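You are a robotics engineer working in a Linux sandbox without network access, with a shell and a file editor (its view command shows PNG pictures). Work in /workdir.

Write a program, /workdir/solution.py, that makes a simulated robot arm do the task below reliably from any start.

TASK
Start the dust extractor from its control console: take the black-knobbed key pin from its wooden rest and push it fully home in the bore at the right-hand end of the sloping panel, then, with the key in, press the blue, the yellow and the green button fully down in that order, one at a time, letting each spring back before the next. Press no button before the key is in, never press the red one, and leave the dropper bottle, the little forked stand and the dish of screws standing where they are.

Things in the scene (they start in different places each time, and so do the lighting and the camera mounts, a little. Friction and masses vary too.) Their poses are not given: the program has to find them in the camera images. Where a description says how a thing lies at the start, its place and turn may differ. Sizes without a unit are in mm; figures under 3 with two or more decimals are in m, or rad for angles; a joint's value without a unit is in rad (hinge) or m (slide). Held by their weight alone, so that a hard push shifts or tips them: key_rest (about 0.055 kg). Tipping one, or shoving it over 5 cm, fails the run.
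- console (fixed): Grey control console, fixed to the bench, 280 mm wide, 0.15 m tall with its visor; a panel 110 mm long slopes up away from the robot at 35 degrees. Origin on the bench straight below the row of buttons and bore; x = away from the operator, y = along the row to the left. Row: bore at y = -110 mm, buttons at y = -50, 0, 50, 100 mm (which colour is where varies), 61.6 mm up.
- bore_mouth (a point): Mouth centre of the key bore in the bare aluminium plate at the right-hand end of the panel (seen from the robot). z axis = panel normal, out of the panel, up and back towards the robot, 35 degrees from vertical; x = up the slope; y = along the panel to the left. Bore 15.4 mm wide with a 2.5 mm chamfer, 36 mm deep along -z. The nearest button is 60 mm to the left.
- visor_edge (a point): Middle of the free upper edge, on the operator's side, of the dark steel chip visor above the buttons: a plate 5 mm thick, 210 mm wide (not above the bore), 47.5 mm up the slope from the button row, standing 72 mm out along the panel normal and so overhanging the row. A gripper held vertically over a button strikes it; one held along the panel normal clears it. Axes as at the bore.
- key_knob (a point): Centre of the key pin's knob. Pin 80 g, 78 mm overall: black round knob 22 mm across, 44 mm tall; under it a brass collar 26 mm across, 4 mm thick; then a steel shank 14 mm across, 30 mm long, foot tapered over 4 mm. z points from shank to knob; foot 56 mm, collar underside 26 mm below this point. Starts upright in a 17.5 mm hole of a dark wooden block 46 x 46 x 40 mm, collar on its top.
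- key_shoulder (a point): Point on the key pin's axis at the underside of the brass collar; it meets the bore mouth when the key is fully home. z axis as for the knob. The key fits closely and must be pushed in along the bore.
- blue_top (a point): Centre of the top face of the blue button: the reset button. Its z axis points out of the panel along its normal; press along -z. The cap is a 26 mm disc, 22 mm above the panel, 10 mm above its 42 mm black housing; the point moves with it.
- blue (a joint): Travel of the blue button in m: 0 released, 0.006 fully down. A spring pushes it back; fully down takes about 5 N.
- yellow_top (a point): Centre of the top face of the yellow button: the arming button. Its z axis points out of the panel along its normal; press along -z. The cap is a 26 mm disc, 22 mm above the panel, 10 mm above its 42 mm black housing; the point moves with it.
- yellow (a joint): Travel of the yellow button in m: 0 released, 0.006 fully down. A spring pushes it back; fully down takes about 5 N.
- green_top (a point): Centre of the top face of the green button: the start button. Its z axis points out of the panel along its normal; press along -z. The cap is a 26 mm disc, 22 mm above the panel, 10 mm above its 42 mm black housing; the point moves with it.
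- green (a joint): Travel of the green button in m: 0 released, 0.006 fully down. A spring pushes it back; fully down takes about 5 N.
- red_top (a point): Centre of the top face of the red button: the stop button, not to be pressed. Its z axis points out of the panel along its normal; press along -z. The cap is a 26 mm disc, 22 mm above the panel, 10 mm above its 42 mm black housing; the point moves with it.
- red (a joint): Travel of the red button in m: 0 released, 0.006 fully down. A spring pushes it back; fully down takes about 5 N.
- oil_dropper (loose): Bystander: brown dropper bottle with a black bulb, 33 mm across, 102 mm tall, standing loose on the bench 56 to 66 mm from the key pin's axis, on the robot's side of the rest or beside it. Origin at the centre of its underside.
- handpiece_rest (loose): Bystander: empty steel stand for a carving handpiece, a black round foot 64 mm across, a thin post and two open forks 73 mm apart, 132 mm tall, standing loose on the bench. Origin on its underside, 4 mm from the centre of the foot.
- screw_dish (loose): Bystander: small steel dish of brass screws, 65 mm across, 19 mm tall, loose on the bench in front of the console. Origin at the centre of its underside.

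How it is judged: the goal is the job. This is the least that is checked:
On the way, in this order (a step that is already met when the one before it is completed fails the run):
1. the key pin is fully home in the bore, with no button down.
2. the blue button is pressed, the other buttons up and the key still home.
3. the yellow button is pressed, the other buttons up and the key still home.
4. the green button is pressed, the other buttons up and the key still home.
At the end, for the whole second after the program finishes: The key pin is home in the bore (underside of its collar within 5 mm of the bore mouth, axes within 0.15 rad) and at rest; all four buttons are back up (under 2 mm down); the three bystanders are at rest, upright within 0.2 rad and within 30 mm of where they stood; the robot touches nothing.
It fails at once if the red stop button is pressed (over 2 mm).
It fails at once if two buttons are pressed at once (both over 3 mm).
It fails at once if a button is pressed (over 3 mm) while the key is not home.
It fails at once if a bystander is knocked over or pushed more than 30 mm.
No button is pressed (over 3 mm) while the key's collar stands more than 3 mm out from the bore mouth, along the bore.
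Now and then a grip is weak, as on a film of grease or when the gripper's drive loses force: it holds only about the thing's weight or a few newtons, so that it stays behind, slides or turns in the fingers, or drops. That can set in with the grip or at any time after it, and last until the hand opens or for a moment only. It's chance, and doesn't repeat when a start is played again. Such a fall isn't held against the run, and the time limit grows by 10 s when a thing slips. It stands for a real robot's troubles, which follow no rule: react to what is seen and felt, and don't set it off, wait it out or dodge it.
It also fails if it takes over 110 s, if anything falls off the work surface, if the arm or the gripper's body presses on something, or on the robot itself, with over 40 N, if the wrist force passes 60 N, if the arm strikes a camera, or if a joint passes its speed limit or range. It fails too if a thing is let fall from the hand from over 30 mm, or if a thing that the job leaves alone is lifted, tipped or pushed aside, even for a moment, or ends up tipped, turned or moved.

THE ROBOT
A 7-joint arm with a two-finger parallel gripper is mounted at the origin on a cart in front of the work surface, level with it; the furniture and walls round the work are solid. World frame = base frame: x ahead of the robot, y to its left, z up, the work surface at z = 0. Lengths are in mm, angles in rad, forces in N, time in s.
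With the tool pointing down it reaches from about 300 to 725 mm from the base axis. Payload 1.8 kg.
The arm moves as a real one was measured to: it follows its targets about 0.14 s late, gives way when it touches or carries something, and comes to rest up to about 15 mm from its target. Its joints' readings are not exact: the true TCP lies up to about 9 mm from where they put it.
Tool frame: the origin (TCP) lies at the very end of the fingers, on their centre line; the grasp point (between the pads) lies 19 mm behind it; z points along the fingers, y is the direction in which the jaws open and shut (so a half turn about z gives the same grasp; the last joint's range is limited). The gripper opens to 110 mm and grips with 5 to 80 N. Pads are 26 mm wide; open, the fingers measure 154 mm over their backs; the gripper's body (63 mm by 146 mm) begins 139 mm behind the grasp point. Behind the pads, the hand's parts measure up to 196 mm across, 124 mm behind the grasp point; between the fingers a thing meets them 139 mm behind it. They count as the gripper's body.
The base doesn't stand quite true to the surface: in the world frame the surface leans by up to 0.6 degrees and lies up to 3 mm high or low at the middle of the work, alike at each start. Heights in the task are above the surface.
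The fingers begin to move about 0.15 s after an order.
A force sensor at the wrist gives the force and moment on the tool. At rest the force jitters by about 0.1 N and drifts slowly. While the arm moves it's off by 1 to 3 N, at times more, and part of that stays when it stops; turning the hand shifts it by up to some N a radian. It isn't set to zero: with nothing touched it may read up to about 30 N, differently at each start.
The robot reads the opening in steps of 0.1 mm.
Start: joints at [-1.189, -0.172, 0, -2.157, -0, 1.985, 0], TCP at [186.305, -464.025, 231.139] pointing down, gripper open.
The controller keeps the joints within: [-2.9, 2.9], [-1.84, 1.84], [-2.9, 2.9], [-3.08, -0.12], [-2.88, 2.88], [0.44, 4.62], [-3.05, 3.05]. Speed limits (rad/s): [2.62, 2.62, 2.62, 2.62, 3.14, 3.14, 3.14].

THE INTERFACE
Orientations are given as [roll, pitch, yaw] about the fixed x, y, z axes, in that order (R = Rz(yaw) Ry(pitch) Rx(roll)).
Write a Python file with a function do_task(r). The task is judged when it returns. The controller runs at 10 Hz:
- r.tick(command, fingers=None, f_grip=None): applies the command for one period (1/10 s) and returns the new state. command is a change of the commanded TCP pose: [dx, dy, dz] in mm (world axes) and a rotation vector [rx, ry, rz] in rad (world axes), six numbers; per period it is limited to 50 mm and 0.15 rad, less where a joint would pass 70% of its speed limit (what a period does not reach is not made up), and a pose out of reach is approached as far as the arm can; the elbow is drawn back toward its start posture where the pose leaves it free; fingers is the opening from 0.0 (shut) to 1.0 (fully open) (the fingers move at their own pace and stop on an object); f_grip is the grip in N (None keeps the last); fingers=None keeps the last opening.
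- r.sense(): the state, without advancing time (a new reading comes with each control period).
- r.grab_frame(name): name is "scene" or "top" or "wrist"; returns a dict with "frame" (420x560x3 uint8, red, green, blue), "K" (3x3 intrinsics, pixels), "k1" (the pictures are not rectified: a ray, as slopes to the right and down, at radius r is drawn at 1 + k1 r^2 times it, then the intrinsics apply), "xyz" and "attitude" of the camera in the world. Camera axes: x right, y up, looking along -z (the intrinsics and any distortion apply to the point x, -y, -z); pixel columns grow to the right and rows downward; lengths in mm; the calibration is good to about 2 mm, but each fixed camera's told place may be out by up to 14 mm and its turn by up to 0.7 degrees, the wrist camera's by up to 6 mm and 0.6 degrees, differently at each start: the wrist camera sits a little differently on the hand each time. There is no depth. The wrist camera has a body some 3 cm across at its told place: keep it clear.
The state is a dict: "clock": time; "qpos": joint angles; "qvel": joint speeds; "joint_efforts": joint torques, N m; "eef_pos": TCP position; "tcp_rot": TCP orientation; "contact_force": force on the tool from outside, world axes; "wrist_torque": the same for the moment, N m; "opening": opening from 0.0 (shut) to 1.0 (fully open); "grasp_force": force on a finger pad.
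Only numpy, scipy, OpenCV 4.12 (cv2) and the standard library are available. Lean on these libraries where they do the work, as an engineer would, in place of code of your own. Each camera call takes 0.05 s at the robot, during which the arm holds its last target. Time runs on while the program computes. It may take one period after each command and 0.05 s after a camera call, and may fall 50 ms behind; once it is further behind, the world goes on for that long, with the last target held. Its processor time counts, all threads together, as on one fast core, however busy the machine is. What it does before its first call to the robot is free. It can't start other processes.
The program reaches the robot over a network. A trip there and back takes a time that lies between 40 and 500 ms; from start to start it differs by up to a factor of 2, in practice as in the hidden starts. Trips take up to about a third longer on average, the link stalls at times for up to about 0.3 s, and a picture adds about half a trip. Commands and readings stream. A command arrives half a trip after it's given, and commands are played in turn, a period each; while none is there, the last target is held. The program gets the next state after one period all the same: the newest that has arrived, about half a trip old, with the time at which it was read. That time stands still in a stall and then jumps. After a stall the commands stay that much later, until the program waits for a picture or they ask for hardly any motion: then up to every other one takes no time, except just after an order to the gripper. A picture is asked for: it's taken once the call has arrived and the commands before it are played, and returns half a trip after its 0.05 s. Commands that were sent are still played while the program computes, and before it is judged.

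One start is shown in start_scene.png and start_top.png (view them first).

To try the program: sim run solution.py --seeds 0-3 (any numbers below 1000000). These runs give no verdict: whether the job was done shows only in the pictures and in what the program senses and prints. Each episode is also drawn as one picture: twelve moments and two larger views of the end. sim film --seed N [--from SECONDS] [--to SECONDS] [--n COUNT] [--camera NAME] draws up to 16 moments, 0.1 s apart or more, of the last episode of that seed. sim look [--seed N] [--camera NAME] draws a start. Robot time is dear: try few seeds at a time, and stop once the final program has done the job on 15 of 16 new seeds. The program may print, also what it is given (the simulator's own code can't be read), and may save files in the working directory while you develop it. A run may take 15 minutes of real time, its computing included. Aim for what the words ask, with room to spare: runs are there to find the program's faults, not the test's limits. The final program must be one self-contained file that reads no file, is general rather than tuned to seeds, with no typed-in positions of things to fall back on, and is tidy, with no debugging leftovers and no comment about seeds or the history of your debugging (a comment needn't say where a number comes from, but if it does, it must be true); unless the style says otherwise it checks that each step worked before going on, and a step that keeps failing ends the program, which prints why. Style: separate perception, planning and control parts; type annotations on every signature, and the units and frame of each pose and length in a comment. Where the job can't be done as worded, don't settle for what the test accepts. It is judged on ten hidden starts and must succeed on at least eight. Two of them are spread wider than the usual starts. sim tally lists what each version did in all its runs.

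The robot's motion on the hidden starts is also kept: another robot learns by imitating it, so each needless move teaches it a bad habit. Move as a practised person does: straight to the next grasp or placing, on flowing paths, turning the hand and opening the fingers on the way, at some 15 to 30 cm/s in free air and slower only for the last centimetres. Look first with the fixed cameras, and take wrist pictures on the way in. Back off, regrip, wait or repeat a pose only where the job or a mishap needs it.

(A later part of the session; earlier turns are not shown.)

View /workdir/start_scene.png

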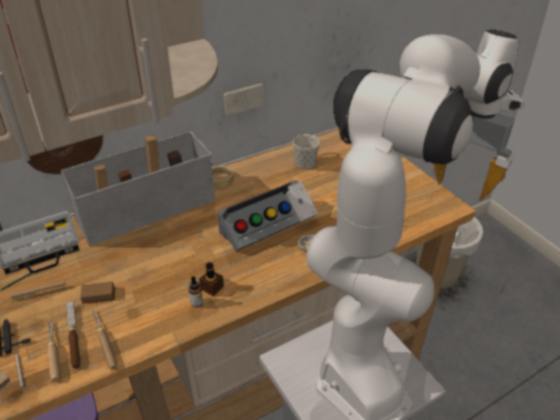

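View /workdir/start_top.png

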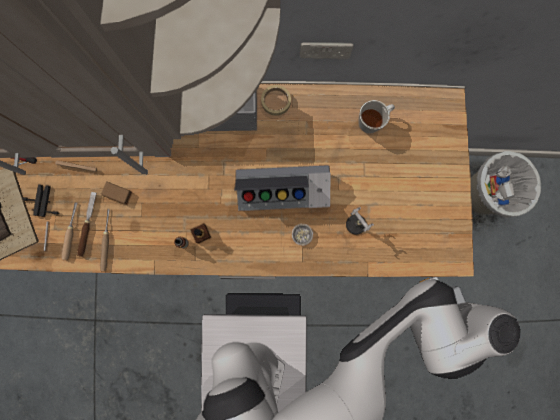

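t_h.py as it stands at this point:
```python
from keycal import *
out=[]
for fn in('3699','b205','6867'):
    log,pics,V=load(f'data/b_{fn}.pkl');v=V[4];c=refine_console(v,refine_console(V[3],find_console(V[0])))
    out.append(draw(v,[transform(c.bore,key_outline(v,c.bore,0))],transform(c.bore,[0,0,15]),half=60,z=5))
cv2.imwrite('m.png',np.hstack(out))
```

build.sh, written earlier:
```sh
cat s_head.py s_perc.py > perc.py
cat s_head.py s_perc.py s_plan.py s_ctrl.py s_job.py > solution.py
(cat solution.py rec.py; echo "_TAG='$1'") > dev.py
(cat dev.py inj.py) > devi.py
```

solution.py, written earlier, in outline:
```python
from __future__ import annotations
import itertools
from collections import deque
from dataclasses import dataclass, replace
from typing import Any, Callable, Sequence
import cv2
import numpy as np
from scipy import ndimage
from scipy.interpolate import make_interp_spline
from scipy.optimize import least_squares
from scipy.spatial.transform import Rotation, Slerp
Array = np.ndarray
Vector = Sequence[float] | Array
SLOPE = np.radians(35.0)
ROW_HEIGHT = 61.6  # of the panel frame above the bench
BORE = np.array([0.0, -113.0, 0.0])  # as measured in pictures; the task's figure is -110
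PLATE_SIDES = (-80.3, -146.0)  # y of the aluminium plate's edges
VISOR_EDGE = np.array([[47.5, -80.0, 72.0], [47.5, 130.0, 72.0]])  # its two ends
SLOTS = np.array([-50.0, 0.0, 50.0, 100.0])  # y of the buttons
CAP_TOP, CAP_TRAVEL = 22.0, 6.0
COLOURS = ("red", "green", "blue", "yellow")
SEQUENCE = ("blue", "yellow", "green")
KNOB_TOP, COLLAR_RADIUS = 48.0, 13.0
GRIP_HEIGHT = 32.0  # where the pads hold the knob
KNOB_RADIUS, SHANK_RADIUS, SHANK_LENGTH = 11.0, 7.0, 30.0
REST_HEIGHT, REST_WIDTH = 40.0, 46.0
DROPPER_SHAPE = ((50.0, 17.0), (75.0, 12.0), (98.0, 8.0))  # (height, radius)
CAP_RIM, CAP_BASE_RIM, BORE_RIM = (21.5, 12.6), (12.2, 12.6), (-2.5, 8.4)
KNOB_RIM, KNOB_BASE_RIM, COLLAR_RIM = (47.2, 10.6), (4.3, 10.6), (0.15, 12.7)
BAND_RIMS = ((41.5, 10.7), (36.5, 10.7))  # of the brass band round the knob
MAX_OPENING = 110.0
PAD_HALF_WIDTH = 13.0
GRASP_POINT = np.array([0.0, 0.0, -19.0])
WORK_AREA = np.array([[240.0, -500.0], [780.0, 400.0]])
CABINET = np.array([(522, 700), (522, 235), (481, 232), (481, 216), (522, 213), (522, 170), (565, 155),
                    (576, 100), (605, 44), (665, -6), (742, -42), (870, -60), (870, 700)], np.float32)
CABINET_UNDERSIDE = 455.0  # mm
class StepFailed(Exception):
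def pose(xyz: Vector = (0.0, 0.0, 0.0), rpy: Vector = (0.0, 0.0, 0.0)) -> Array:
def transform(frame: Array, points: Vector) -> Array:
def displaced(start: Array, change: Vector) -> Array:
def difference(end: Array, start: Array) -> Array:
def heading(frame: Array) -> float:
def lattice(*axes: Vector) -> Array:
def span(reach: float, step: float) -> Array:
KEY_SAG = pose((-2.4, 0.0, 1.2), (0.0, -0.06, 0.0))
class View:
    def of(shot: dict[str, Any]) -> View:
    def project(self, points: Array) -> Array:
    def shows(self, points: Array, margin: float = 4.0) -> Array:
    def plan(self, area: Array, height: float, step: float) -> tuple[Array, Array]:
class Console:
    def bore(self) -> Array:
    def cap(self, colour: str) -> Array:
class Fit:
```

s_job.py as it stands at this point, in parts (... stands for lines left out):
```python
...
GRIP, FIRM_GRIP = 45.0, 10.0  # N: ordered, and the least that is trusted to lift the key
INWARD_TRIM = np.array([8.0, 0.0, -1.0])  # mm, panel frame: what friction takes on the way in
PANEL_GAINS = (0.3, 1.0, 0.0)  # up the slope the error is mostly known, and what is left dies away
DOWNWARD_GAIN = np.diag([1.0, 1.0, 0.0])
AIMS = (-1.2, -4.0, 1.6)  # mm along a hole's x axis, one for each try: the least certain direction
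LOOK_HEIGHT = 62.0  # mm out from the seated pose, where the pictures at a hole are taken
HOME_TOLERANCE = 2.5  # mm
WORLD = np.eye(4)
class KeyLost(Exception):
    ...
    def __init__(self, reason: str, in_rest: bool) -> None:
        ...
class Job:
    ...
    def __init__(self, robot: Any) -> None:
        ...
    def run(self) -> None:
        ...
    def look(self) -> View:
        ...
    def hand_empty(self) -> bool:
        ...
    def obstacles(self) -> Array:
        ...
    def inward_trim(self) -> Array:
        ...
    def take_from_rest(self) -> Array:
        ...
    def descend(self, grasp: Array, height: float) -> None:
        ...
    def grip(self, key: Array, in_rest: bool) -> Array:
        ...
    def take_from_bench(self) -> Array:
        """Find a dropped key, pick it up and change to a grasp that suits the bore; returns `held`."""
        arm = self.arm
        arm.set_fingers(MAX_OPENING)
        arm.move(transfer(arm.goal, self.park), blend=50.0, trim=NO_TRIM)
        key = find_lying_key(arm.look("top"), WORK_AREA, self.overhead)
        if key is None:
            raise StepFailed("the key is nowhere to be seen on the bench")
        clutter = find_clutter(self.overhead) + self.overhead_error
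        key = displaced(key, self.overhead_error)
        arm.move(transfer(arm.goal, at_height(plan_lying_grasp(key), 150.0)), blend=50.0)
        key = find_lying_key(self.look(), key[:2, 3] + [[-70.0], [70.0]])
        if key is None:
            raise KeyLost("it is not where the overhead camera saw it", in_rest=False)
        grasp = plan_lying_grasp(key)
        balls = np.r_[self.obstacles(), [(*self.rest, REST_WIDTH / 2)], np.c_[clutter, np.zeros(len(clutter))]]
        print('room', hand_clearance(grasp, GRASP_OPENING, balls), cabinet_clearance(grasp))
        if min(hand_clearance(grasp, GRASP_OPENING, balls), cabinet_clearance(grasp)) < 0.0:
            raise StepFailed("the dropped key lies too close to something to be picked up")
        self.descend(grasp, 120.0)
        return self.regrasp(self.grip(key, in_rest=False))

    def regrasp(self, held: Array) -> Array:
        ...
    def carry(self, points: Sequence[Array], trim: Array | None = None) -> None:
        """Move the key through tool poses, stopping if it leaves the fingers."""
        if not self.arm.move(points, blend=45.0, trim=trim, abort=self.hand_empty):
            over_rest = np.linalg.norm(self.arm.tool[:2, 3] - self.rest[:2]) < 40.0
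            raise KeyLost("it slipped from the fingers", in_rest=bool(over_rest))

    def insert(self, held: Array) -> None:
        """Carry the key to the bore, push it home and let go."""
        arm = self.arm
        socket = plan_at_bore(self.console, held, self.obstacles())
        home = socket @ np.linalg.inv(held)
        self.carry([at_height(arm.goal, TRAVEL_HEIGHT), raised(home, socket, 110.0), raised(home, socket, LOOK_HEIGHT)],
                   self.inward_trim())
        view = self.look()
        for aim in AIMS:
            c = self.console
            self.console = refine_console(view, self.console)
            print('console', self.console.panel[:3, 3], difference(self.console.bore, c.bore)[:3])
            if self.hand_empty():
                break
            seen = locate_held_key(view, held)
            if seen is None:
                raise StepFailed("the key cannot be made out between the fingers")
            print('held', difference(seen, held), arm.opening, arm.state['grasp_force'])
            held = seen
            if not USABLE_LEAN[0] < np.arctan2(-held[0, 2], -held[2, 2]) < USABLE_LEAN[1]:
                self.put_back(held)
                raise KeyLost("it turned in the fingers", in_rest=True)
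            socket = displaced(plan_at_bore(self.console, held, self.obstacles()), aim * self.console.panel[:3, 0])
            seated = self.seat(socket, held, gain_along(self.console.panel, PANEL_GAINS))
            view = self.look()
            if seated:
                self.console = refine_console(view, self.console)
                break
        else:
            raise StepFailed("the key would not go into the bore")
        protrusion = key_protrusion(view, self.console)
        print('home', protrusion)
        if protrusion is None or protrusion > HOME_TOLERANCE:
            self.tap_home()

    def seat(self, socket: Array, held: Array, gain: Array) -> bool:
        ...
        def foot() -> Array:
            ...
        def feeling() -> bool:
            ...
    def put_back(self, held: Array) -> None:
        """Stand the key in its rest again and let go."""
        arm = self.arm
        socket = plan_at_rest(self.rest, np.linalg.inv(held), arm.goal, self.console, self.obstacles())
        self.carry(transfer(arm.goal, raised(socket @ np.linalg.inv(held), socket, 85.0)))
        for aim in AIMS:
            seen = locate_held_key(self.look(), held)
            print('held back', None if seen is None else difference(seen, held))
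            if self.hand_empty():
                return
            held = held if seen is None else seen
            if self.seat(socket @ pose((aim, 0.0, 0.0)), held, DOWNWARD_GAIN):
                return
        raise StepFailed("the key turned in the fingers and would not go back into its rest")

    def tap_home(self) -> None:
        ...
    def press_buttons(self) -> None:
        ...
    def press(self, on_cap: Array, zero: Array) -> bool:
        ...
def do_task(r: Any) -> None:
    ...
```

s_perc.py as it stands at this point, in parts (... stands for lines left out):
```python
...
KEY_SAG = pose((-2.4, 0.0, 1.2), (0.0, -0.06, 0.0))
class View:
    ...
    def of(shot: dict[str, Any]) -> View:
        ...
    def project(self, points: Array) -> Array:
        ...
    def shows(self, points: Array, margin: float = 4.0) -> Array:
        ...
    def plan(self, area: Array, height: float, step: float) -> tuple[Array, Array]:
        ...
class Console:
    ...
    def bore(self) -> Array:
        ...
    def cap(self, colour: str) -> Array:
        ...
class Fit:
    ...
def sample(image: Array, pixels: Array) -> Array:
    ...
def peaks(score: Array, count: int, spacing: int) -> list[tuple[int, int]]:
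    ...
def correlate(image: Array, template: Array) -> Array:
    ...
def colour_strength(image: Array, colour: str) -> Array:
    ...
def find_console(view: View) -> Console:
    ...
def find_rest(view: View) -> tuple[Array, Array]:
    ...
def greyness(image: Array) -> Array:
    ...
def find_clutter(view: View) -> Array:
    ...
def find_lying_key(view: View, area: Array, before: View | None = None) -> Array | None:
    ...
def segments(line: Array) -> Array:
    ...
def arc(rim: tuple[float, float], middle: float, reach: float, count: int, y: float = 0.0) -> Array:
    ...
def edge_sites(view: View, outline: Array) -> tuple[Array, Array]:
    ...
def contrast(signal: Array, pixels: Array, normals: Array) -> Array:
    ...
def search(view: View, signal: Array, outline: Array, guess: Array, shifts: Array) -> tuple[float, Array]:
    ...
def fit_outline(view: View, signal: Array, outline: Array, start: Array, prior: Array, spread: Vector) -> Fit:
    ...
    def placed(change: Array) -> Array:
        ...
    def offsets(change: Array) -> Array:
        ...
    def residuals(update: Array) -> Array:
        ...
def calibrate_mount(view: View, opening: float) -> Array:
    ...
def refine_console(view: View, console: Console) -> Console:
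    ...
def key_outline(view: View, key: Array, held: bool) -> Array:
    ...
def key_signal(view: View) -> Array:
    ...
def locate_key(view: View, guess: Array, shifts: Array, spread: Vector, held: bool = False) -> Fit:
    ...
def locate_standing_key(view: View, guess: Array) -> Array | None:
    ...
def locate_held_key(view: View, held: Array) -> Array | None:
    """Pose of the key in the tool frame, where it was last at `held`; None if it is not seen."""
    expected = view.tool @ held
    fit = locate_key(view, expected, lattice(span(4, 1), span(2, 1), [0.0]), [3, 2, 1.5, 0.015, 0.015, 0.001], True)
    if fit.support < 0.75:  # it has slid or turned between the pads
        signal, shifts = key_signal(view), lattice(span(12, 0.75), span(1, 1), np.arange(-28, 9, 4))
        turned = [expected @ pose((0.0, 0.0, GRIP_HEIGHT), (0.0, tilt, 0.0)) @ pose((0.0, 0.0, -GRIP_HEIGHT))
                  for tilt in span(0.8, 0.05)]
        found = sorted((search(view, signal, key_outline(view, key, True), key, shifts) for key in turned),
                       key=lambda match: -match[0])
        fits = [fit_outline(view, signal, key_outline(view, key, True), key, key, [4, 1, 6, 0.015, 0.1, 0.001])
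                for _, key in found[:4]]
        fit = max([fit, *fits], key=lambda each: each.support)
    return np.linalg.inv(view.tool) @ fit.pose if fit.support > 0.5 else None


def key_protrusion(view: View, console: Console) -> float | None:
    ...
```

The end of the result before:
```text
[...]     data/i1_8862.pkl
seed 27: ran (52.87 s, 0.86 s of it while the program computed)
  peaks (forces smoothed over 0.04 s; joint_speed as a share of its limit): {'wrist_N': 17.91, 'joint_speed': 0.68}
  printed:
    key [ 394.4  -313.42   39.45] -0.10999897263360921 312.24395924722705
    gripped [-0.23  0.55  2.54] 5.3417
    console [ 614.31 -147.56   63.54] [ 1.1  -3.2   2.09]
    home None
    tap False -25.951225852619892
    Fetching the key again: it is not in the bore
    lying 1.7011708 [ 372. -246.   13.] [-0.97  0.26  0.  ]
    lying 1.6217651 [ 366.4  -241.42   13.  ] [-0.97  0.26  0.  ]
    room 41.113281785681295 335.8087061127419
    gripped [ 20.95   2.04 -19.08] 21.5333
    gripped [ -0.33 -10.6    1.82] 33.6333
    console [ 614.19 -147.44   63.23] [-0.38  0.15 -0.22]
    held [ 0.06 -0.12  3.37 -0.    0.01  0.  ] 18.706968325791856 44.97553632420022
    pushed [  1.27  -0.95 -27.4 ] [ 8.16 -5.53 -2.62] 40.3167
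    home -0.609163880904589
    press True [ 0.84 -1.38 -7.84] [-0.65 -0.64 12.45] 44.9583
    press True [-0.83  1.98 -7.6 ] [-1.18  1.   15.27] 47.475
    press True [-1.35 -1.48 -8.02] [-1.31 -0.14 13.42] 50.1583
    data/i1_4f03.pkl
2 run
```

```bash
cd /workdir && sim film --seed 26 --from 7 --to 42 --n 16; ls -t pics | head -3; python3 - <<'E'
import pickle,numpy as np
np.set_printoptions(precision=0,suppress=True,linewidth=200)
for f in('8862','4f03'):
    log,pics=pickle.load(open(f'data/i1_{f}.pkl','rb'))
    Q=np.degrees([l[2]['qpos'] for l in log]);print(Q.min(0),Q.max(0))
E
```

```text
picture: /workdir/pics/part_0_26.png
part_0_26.png
film_34_27.png
film_34_26.png
[-102.  -47.  -30. -156.   -7.  103. -139.] [ 13.  54.  45. -92.  53. 165. 147.]
[-102.  -20.  -11. -154.  -11.  107. -138.] [ -9.  53.  41. -93.  53. 162.   3.]
```

View /workdir/pics/part_0_26.png

View /workdir/pics/film_34_27.png

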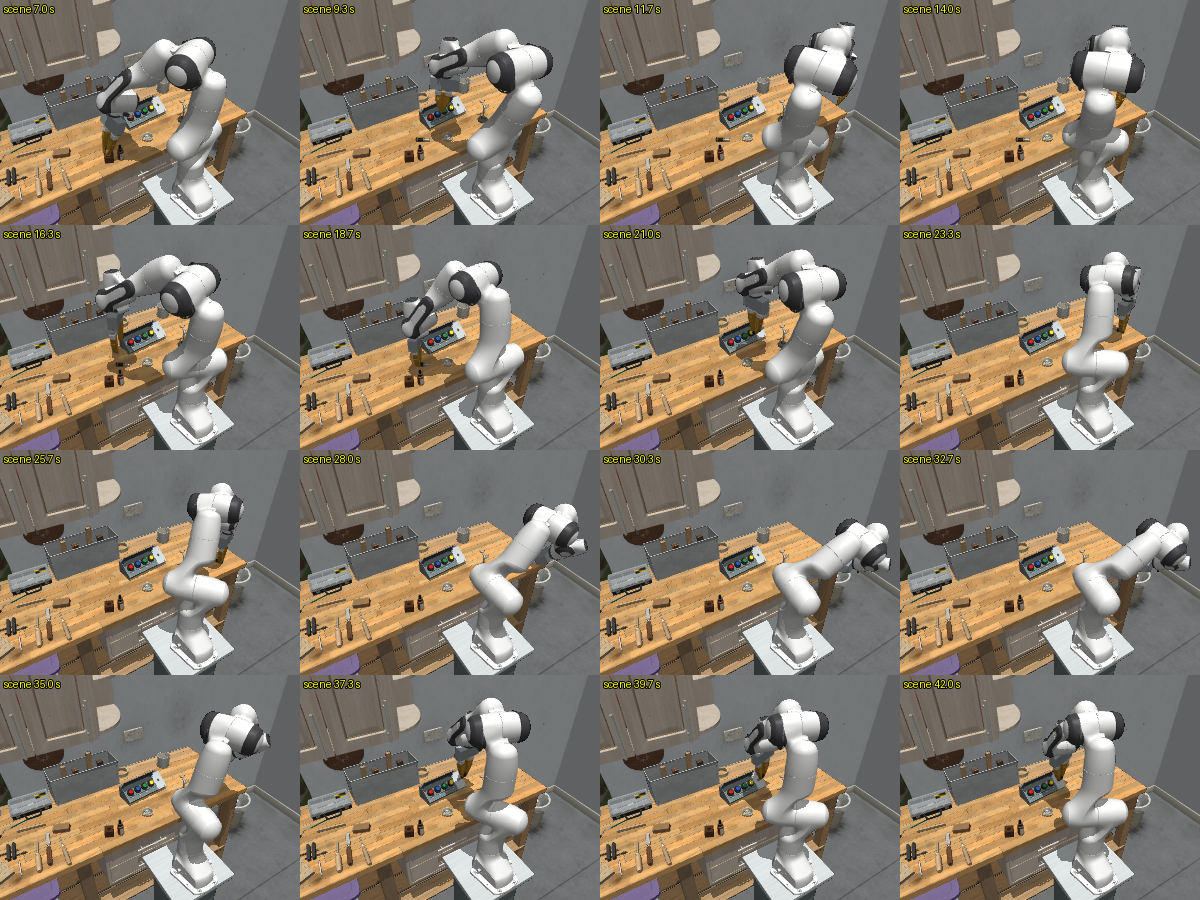

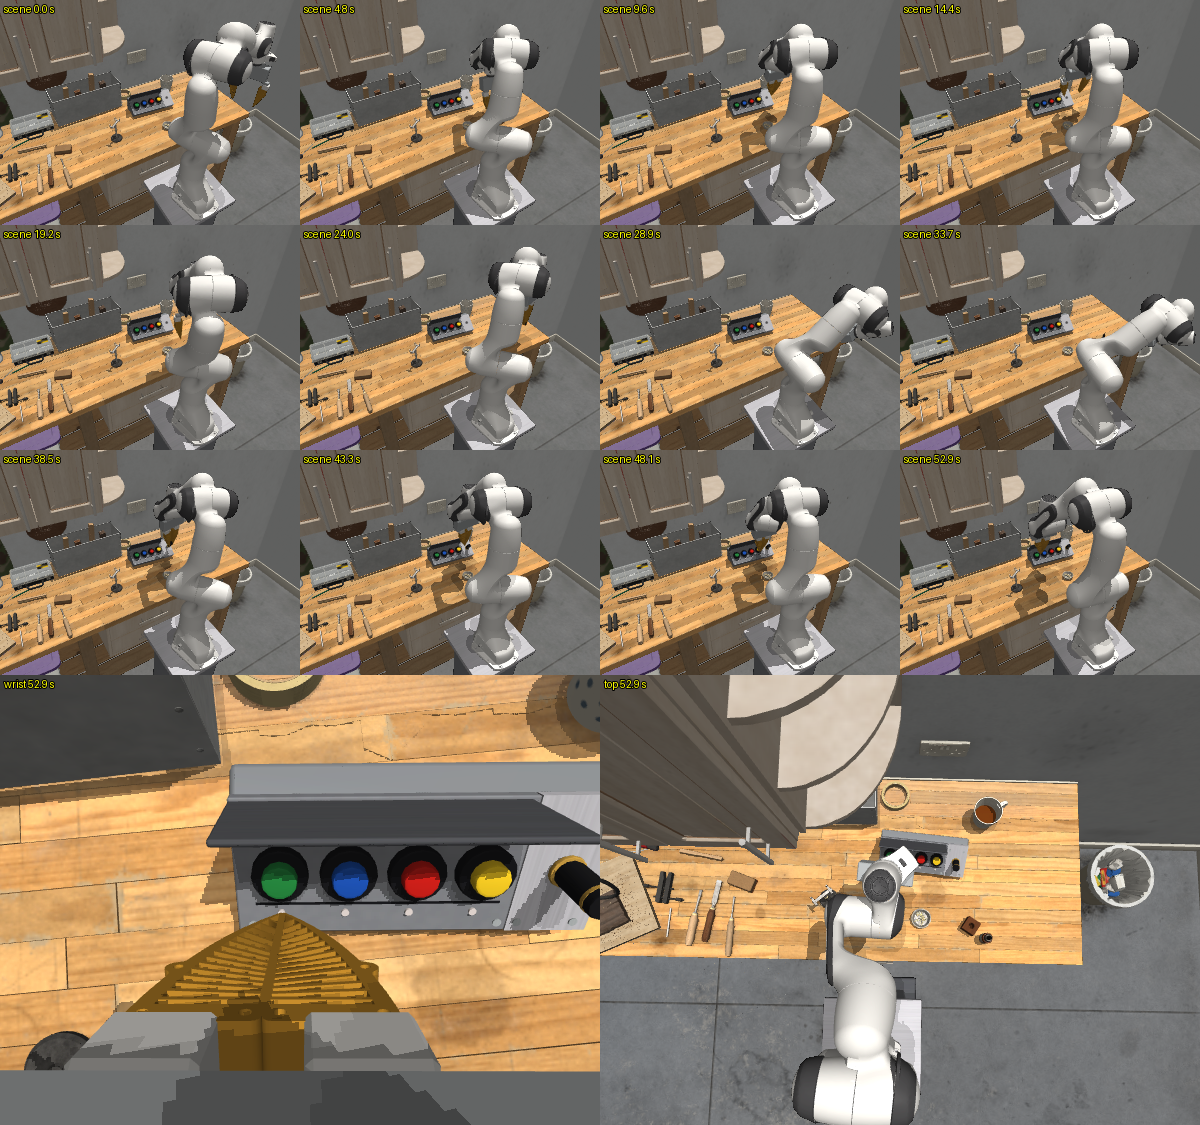

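```bash
cd /workdir && python3 - <<'E'
s=open('s_job.py').read()
s=s.replace('''            if self.hand_empty():
                break
            seen = locate_held_key(view, held)
''','''            if self.hand_empty():
                if key_protrusion(view, self.console) is None:
                    raise KeyLost("it slipped from the fingers", in_rest=False)
                break
            seen = locate_held_key(view, held)
''')
s=s.replace("self.rest[:2]) < 40.0","self.rest[:2]) < 60.0")
s=s.replace('raise StepFailed("the key is nowhere to be seen on the bench")','raise KeyLost("it is not to be seen on the bench", in_rest=True)')
open('s_job.py','w').write(s)
E
sh build.sh i2; echo turn -0.6 > mode.txt; sim run devi.py --seeds 28-29 | grep -v drawn;  echo stay 1 > mode.txt; sim run devi.py --seeds 30 | grep -v drawn;
```

```text
seed 28: ran (47.03 s, 0.92 s of it while the program computed)
  peaks (forces smoothed over 0.04 s; joint_speed as a share of its limit): {'wrist_N': 20.62, 'joint_speed': 0.48}
  printed:
    key [ 432.07 -308.69   40.54] -0.26999366841349304 291.59694752412685
    gripped [-13.6    0.4    4.38] 9.25
    console [556.33 -28.23  62.84] [2.53 1.28 1.1 ]
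    held [-13.5   -0.18   3.48  -0.01  -0.6   -0.  ] 18.82244343891403 44.99831043969607
    held back [ 0.31  0.47 -0.29 -0.01  0.   -0.  ]
    pushed [  6.86  -1.81 -28.9 ] [-7.82 -2.6   5.93] 21.175
    Fetching the key again: it turned in the fingers
    key [ 430.66 -307.82   41.08] -0.26999746439861055 304.98890057732075
    gripped [-0.02  1.2   1.31] 27.0583
    console [556.4  -28.2   62.94] [-0.02  0.06  0.19]
    held [-0.91  0.07  0.34 -0.    0.    0.  ] 18.937918552036198 44.98276057653129
    pushed [  0.56   0.19 -28.92] [ 9.06  1.81 -0.67] 34.1083
    home -0.3345967625830326
    press True [ 1.07 -4.94 -8.14] [-1.58 -0.65 20.84] 39.0917
    press True [ 0.84  3.13 -7.55] [-0.19 -0.22 15.64] 41.575
    press True [ 1.69  1.82 -7.46] [-1.09 -1.   17.18] 44.1083
    data/i2_caf9.pkl
seed 29: ran (44.08 s, 1.12 s of it while the program computed)
  peaks (forces smoothed over 0.04 s; joint_speed as a share of its limit): {'wrist_N': 14.98, 'joint_speed': 0.41}
  printed:
    key [ 393.65 -278.92   39.14] -0.10999994466482076 282.04092390373944
    gripped [-16.71   0.86   1.07] 8.325
    console [569.71 -72.33  62.41] [ 1.47 -0.14  0.83]
    held [-15.86  -0.15  -1.1    0.    -0.58   0.  ] 18.937918552036198 44.99515210627578
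    held back [ 0.21  0.05 -0.26 -0.    0.   -0.  ]
    pushed [ 6.21 -5.45  2.41] [-0.99  2.77  4.45] 16.625
    pushed again [ -4.94  -3.83 -27.67]
    Fetching the key again: it turned in the fingers
    key [ 395.9  -280.45   38.32] -0.11000051170655534 278.9299883413555
    gripped [-0.22  1.68  2.21] 24.725
    console [569.71 -72.12  62.38] [-0.07  0.22  0.01]
    held [-3.02  0.13  0.83 -0.   -0.04  0.  ] 17.436742081447964 44.99941199726891
    pushed [  0.32  -0.43 -29.51] [ 7.8  -0.59 -1.06] 31.525
    home -0.7020545727651211
    press True [ -0.33  -2.98 -10.96] [-1.58 -1.45 14.06] 36.1417
    press True [ -1.08   0.19 -10.71] [-1.47 -1.19 13.89] 38.8333
    press True [ -0.03   1.38 -10.78] [-0.71  1.27 13.84] 41.3333
    data/i2_eb99.pkl
2 run
seed 30: ran (33.21 s, 0.84 s of it while the program computed)
  peaks (forces smoothed over 0.04 s; joint_speed as a share of its limit): {'wrist_N': 16.1, 'joint_speed': 0.44}
  printed:
    key [ 424.3  -271.46   38.45] 0.049995895858936316 254.90867775150275
    gripped [-1.37  0.06  0.48] 5.5333
    Fetching the key again: it slipped from the fingers
    lying 0.2841012 [ 414. -294.   13.] [-0.99  0.13  0.  ]
    Fetching the key again: it is not to be seen on the bench
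    key [ 423.83 -273.16   37.72] 0.04999668917165247 242.40075961396775
    gripped [-0.97  0.25  0.86] 14.9417
    console [533.94 -42.48  62.39] [3.89 0.25 0.7 ]
    held [-1.37  0.16 -0.06  0.01 -0.01 -0.  ] 17.55221719457014 45.00020944979042
    pushed [  0.32  -0.28 -29.33] [ 9.19 -2.17 -0.76] 20.775
    home -0.9003232999450006
    press True [  0.58  -4.1  -11.06] [ 0.27  1.68 12.4 ] 25.375
    press True [ -0.81  -0.8  -11.07] [-1.15 -0.68 14.77] 28.1667
    press True [  1.68  -0.22 -11.21] [ 0.02  1.98 14.33] 30.575
    data/i2_f3eb.pkl
1 run
```

```bash
cd /workdir && cat >> inj.py <<'E'
if 'tap' in _mode:
    def key_protrusion(v,c): return None
E
sh build.sh i3; echo slide 15 tap > mode.txt; sim run devi.py --seeds 31-32 | grep -v drawn; echo drop 22 > mode.txt; sim run devi.py --seeds 33-35 | grep -v drawn
```

```text
seed 31: ran (30.93 s, 0.48 s of it while the program computed)
  peaks (forces smoothed over 0.04 s; joint_speed as a share of its limit): {'wrist_N': 19.88, 'joint_speed': 0.35}
  printed:
    key [ 419.99 -370.94   40.37] -0.029998919197394745 333.16173526539524
    gripped [ 2.26 -7.55 11.37] 7.625
    console [560.89 -76.73  62.83] [-1.4   0.89  1.57]
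    held [ 2.16 -0.13  6.98  0.   -0.01 -0.  ] 18.706968325791856 44.94291407056153
    pushed [  2.11  -0.48 -25.97] [ 7.07 -0.96 -0.5 ] 14.2583
    home None
    tap True 0.03455378787154222
    press True [ 0.37 -0.51 -8.25] [-1.19  1.38  9.09] 22.9
    press True [-0.94 -0.43 -7.94] [-2.07 -0.29  8.54] 25.45
    press True [-0.21  2.43 -7.69] [-2.12  1.07  8.95] 28.1083
    data/i3_7fdb.pkl
seed 32: ran (37.9 s, 0.68 s of it while the program computed)
  peaks (forces smoothed over 0.04 s; joint_speed as a share of its limit): {'wrist_N': 20.84, 'joint_speed': 0.41}
  printed:
    key [451.94 106.26  36.56] -1.5287444368046306 82.97775498627769
    gripped [ 5.32  4.82 12.85] 8.7917
    console [569.88 -96.39  62.67] [2.07 0.32 1.26]
    held [ 4.65  0.07 10.14 -0.01 -0.    0.  ] 18.82244343891403 16.764585340570193
    pushed [  0.2   -0.59 -30.1 ] [ 7.15 -5.3   0.61] 16.9333
    home None
    tap True -2.634972467511043
    press True [ -0.55  -1.18 -11.38] [-0.62  0.29  9.31] 26.7917
    press True [ -1.     0.12 -11.28] [-1.   -1.17  9.61] 30.8
    press True [ -1.5   -1.22 -11.49] [-1.42  0.29  9.61] 35.0083
    data/i3_e496.pkl
2 run
seed 33: ran (28.73 s, 0.72 s of it while the program computed)
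  peaks (forces smoothed over 0.04 s; joint_speed as a share of its limit): {'wrist_N': 10.32, 'joint_speed': 0.36}
  printed:
    key [ 406.82 -274.91   38.78] -0.829999980472633 339.9558377124886
    gripped [-0.78 -0.45  0.36] 6.0083
    console [ 536.24 -134.66   62.91] [ 0.48 -1.51  1.55]
    held [-0.92 -0.02 -0.93 -0.01  0.01  0.  ] 19.053393665158374 44.996063568396494
    pushed [ -1.67  -0.66 -42.9 ] [ 8.23 -0.85 -0.52] 12.9917
    home None
    tap False -22.201621136985366
    Fetching the key again: it is not in the bore
    lying 1.132349 [ 430. -226.   13.] [-0.99 -0.13  0.  ]
    lying 1.4594814 [ 412.82 -232.91   13.  ] [-1. -0.  0.]
    room -17.0 304.95731689983836
    Stopped: the dropped key lies too close to something to be picked up
    data/i3_9fd3.pkl
seed 34: ran (25.43 s, 0.91 s of it while the program computed)
  peaks (forces smoothed over 0.04 s; joint_speed as a share of its limit): {'wrist_N': 2.5, 'joint_speed': 0.37}
  printed:
    key [398.81 214.81  36.58] -1.0961433493537394 52.88600731961394
    gripped [2.47 1.78 0.29] 7.925
    console [506.15 -16.28  62.18] [ 2.87 -2.    0.76]
    Fetching the key again: it slipped from the fingers
    lying 0.0 [ 240. -500.   13.] [-1. -0.  0.]
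    Fetching the key again: it is not to be seen on the bench
    Fetching the key again: it is not in its rest
    lying 0.0 [ 240. -500.   13.] [-1. -0.  0.]
    Fetching the key again: it is not to be seen on the bench
    Stopped: the key kept getting away
    data/i3_f1f6.pkl
seed 35: ran (38.68 s, 0.97 s of it while the program computed)
  peaks (forces smoothed over 0.04 s; joint_speed as a share of its limit): {'wrist_N': 12.31, 'joint_speed': 0.51}
  printed:
    key [467.51 103.12  38.29] -1.1126992833346683 51.966887034871874
    gripped [ 3.03  2.61 -0.36] 7.5
    console [538.11 -90.9   62.68] [-0.1  -2.61  1.53]
    Fetching the key again: it slipped from the fingers
    lying 1.4000419 [ 318. -274.   13.] [-0.99  0.13  0.  ]
    lying 0.9735297 [ 335.51 -276.88   13.  ] [-0.99  0.13  0.  ]
    room 18.09328209397498 385.76051540796027
    gripped [ 23.3    1.4  -17.95] 20.4167
    gripped [ 1.41 -4.78  0.25] 33.1083
    console [537.55 -91.04  61.45] [-0.55 -0.14 -0.85]
    Stopped: the key cannot be made out between the fingers
    data/i3_00d9.pkl
3 run
```

```bash
cd /workdir && cat show.py; ls -t pics | head -5; python3 - <<'E'
import pickle,cv2,numpy as np
ims=[]
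for f,idx in(('9fd3',(3,4,5,6)),('f1f6',(3,4)),('00d9',(4,5,6))):
    log,pics=pickle.load(open(f'data/i3_{f}.pkl','rb'));print([p[0] for p in pics])
    ims+=[pics[i][1]['frame'][...,::-1] for i in idx]
cv2.imwrite('m.png',np.vstack([np.hstack(ims[i:i+3]) for i in(0,3,6)]))
E
```

View /workdir/m.png

```text
import pickle,sys,cv2,numpy as np
ims=[]
for fn in sys.argv[1:]:
    log,pics=pickle.load(open(fn,'rb'))[:2]
    for p in pics:
        if p[0] in('top','start'):continue
        im=p[1]['frame'][...,::-1].copy();cv2.putText(im,str(p[0]),(5,20),0,.7,(255,255,255),2);ims.append(im)
while len(ims)%3: ims.append(ims[0]*0)
cv2.imwrite('m.png',np.vstack([np.hstack(ims[i:i+3]) for i in range(0,len(ims),3)]))
film_42_35.png
film_42_34.png
film_42_33.png
film_39_32.png
film_39_31.png
['top', 'wrist1', 'wrist2', 'wrist3', 'wrist4', 'top5', 'wrist6']
['top', 'wrist1', 'wrist2', 'wrist3', 'top4', 'wrist5', 'top6']
['top', 'wrist1', 'wrist2', 'wrist3', 'top4', 'wrist5', 'wrist6']
```

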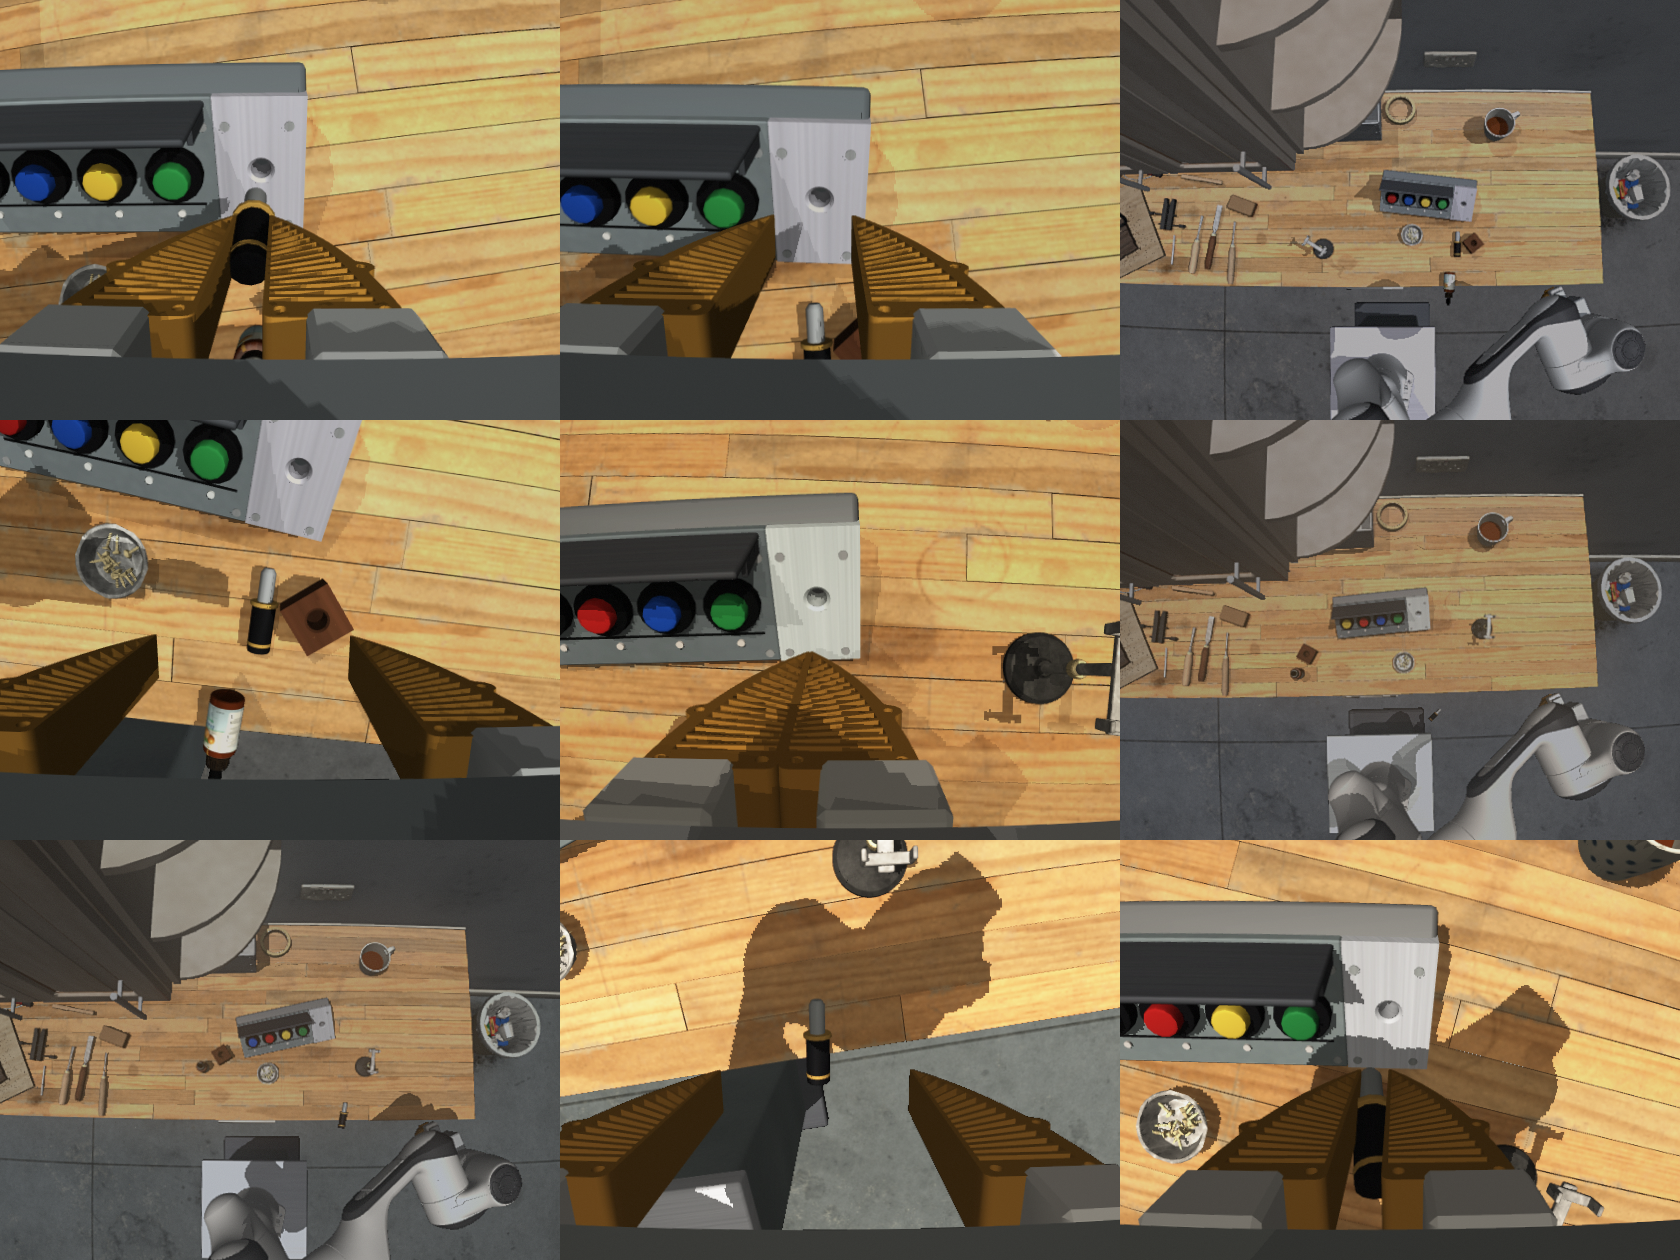

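```bash
cd /workdir && cat scan.py keycal.py | head -50; python3 - <<'E'
import pickle,numpy as np
log,pics=pickle.load(open('data/i3_e496.pkl','rb'))
print([(round(l[2]['clock'],1),round(l[2]['grasp_force']),round(l[2]['opening']*110,1)) for l in log if l[2]['grasp_force']>1][::2])
log,pics=pickle.load(open('data/i3_00d9.pkl','rb'))
print([(round(l[2]['clock'],1),round(l[2]['grasp_force']),round(l[2]['opening']*110,1)) for l in log if l[2]['grasp_force']>1][::8])
E
```

```text
import pickle,glob,sys,numpy as np
for fn in sorted(glob.glob(sys.argv[1])):
    log,pics=pickle.load(open(fn,'rb'));g=np.array([[l[2]['opening']*110,l[2]['grasp_force']] for l in log]);i=np.nonzero((g[:,0]<23)&(g[:,0]>12))[0]
    if len(i): 
        i=np.arange(i[0]+2,i[np.argmax(np.r_[np.diff(i),9]>5)]-1);print(fn,i[0],i[-1],g[i].min(0).round(1),g[i].max(0).round(1))
from t_p import *
def load(fn):
    log,pics=pickle.load(open(fn,'rb'))
    s=pics[1][2];v=replace(View.of(pics[1][1]),tool=pose(s['eef_pos'],s['tcp_rot']));told=np.linalg.inv(v.tool)@v.camera;M=calibrate_mount(v,110)
    V=[View.of(pics[0][1])]
    for p in pics[1:]:
        v=View.of(p[1]);T=v.camera@np.linalg.inv(told);V.append(replace(v,tool=T,camera=T@M) if v.k1>-.08 else v)
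    return log,pics,V
def block(view,T):
    eye=transform(np.linalg.inv(T),view.camera[:3,3]);c=np.array([[1,1],[1,-1],[-1,-1],[-1,1],[1,1]])*23.;o=[]
    for a,b in zip(c[:-1],c[1:]):
        z=-40 if eye[:2]@(a+b)/46>23 else 0
        o.append(segments(np.linspace(np.r_[a,z],np.r_[b,z],15)[1:-1]))
    return np.concatenate(o)
if __name__=='__main__':
  for fn,idx in(('p1_bgyr',(2,3,4)),('p1_rbyg',(2,3,4)),('a_b205',(1,2)),('a_6867',(2,))):
    log,pics,V=load(f'data/{fn}.pkl');rest,_=find_rest(V[0],WORK_AREA);rest,_=find_rest(V[2],rest[:2]+[[-120],[120]])
    K=[]
    for i in idx:
        v=V[i];f=locate_key(v,pose(rest),lattice(span(12,1),span(12,1),span(9,3)),[10,10,20,.005,.005,.005]);K.append(f.pose[:3,3])
        r,g,b=np.moveaxis(v.image,-1,0);sig=-np.log(g+10)/.15
        _,T=max((search(v,sig,block(v,pose(rest,(0,0,a))),pose(rest,(0,0,a)),lattice(span(8,1),span(8,1),span(8,4))) for a in np.radians(np.arange(0,90,3))),key=lambda x:x[0])
        fb=fit_outline(v,sig,block(v,T),T,T,[10,10,20,.005,.005,.1])
        print(fn,i,f.pose[:3,3],round(f.support,2),fb.pose[:3,3],round(fb.support,2))
    if len(idx)>1: print('  tri',least_squares(lambda p:np.concatenate([V[i].project(p+[0,0,24])-V[i].project(k+[0,0,24]) for i,k in zip(idx,K)]),K[0]).x)
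[(8.8, 45, 18.7), (9.1, 17, 18.8), (9.2, 17, 18.8), (9.4, 17, 18.8), (9.6, 17, 18.8), (9.8, 17, 18.8), (10.0, 17, 18.8), (10.1, 17, 18.8), (10.4, 17, 18.8), (10.6, 17, 18.8), (10.8, 17, 18.8), (11.0, 17, 18.8), (11.2, 17, 18.8), (11.4, 17, 18.8), (11.6, 17, 18.8), (13.1, 17, 18.8), (13.2, 17, 18.8), (13.5, 17, 18.8), (13.7, 17, 18.8), (13.9, 17, 18.8), (14.1, 17, 18.8), (14.3, 17, 18.8), (14.4, 17, 18.8), (14.6, 17, 18.8), (14.8, 17, 18.8), (15.0, 17, 18.8), (15.2, 17, 18.8), (15.5, 17, 18.8), (15.6, 17, 18.8), (15.9, 17, 18.8), (16.0, 17, 18.8), (16.2, 17, 18.8), (16.4, 17, 18.8), (16.6, 17, 18.8), (16.8, 45, 16.9), (17.0, 45, 16.9), (17.2, 45, 16.9), (17.4, 45, 16.9), (17.7, 45, 16.9), (17.9, 45, 16.9), (18.1, 45, 16.9), (21.9, 4, 0.5), (22.1, 4, 0.5), (22.3, 4, 0.5), (22.5, 4, 0.5), (22.7, 5, 0.5), (25.1, 2, 0.5), (25.3, 5, 0.5), (25.5, 7, 0.5), (25.6, 7, 0.5), (25.9, 7, 0.5), (26.1, 7, 0.5), (26.3, 7, 0.5), (26.5, 7, 0.5), (26.7, 8, 0.5), (26.9, 9, 0.5), (27.1, 9, 0.5), (27.3, 9, 0.5), (27.5, 9, 0.5), (27.5, 9, 0.5), (29.1, 1, 0.5), (29.3, 4, 0.5), (29.5, 6, 0.5), (29.7, 6, 0.5), (29.9, 6, 0.5), (30.1, 6, 0.5), (30.3, 6, 0.5), (30.5, 6, 0.5), (30.7, 8, 0.5), (30.9, 10, 0.5), (31.1, 10, 0.5), (31.3, 10, 0.5), (31.5, 10, 0.5), (31.7, 10, 0.5), (31.9, 2, 0.5), (33.5, 4, 0.5), (33.7, 7, 0.5), (33.9, 7, 0.5), (34.0, 7, 0.5), (34.3, 7, 0.5), (34.5, 7, 0.5), (34.7, 7, 0.5), (34.9, 8, 0.5), (35.1, 10, 0.5), (35.3, 10, 0.5), (35.5, 10, 0.5), (35.7, 10, 0.5), (35.9, 10, 0.5)]
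[(7.5, 45, 18.9), (8.3, 45, 18.9), (9.1, 45, 18.9), (9.9, 45, 18.9), (20.7, 45, 19.5), (21.6, 45, 15.1), (22.4, 45, 15.1), (23.2, 45, 15.1), (23.9, 45, 15.1), (24.8, 45, 15.0), (25.5, 45, 15.0), (29.9, 2, 32.0), (30.7, 3, 32.0), (31.6, 4, 32.0), (32.3, 5, 32.0), (33.5, 46, 16.3), (34.2, 45, 16.2), (35.1, 45, 16.2), (35.8, 45, 16.2)]
```

```bash
cd /workdir && sed -i 's/np.arange(-28, 9, 4))/np.arange(-28, 25, 4))/' s_perc.py && sh build.sh i4 && cat t_p.py | head -20 && cat > t_h.py <<'E'
from keycal import *
import solution as S,time
log,pics,V=load('data/i3_00d9.pkl');v=V[6];held=np.linalg.inv(S.LOW_GRASP)
t=time.process_time();h=locate_held_key(v,held);print(time.process_time()-t,None if h is None else difference(h,held))
im=v.image[...,::-1].astype(np.uint8).copy();im=cv2.resize(im,None,fx=3,fy=3,interpolation=cv2.INTER_CUBIC)
im=np.clip(im*1.8,0,255).astype(np.uint8)
for T,c in((held,(0,0,255)),(h,(0,255,0))):
    if T is None: continue
    K=v.tool@T
    for p in v.project(transform(K,key_outline(v,K,True).mean(1))): cv2.circle(im,tuple(((p+.5)*3-.5).round().astype(int)),1,c,-1)
cv2.imwrite('m.png',im[560:1200,450:1100])
E
python3 t_h.py
```

View /workdir/m.png

```text
from perc import *
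import perc,pickle,time
np.set_printoptions(precision=2,suppress=True,linewidth=200)
def draw(v,outl,c,half=60,z=4):
    c=v.project(c).astype(int);x0,y0=np.clip(c-half,0,[560-2*half,420-2*half])
    im=cv2.resize(((v.image[y0:y0+2*half,x0:x0+2*half,::-1]/255)**.6*255).astype(np.uint8),None,fx=z,fy=z,interpolation=cv2.INTER_CUBIC)
    for o in outl:
        for p in edge_sites(v,o)[0]: cv2.circle(im,tuple(np.round((p+.5-[x0,y0])*z-.5).astype(int)),1,(255,0,255),-1)
    return im
if __name__=='__main__':
  out=[]
  for fn in('bgyr','rbyg'):
    log,pics=pickle.load(open(f'data/p1_{fn}.pkl','rb'));P={p[0]:p for p in pics}
    top=View.of(P['top'][1]);con=find_console(top);rest,dr=find_rest(top,WORK_AREA);print(con.colours,con.panel[:3,3],rest)
    s=P['start'][2];v=replace(View.of(P['start'][1]),tool=pose(s['eef_pos'],s['tcp_rot']));told=np.linalg.inv(v.tool)@v.camera
    t=time.time();M=calibrate_mount(v,110);print(difference(M,told),time.time()-t)
    def W(n):
        v=View.of(P[n][1]);T=v.camera@np.linalg.inv(told);return replace(v,tool=T,camera=T@M)
    for n in('hover','low','pre'):
        v=W(n);t=time.time();r2,_=find_rest(v,rest[:2]+[[-110],[110]])
0.22011069500000013 [-13.66   0.54 -28.94   0.03   0.08  -0.02]
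```

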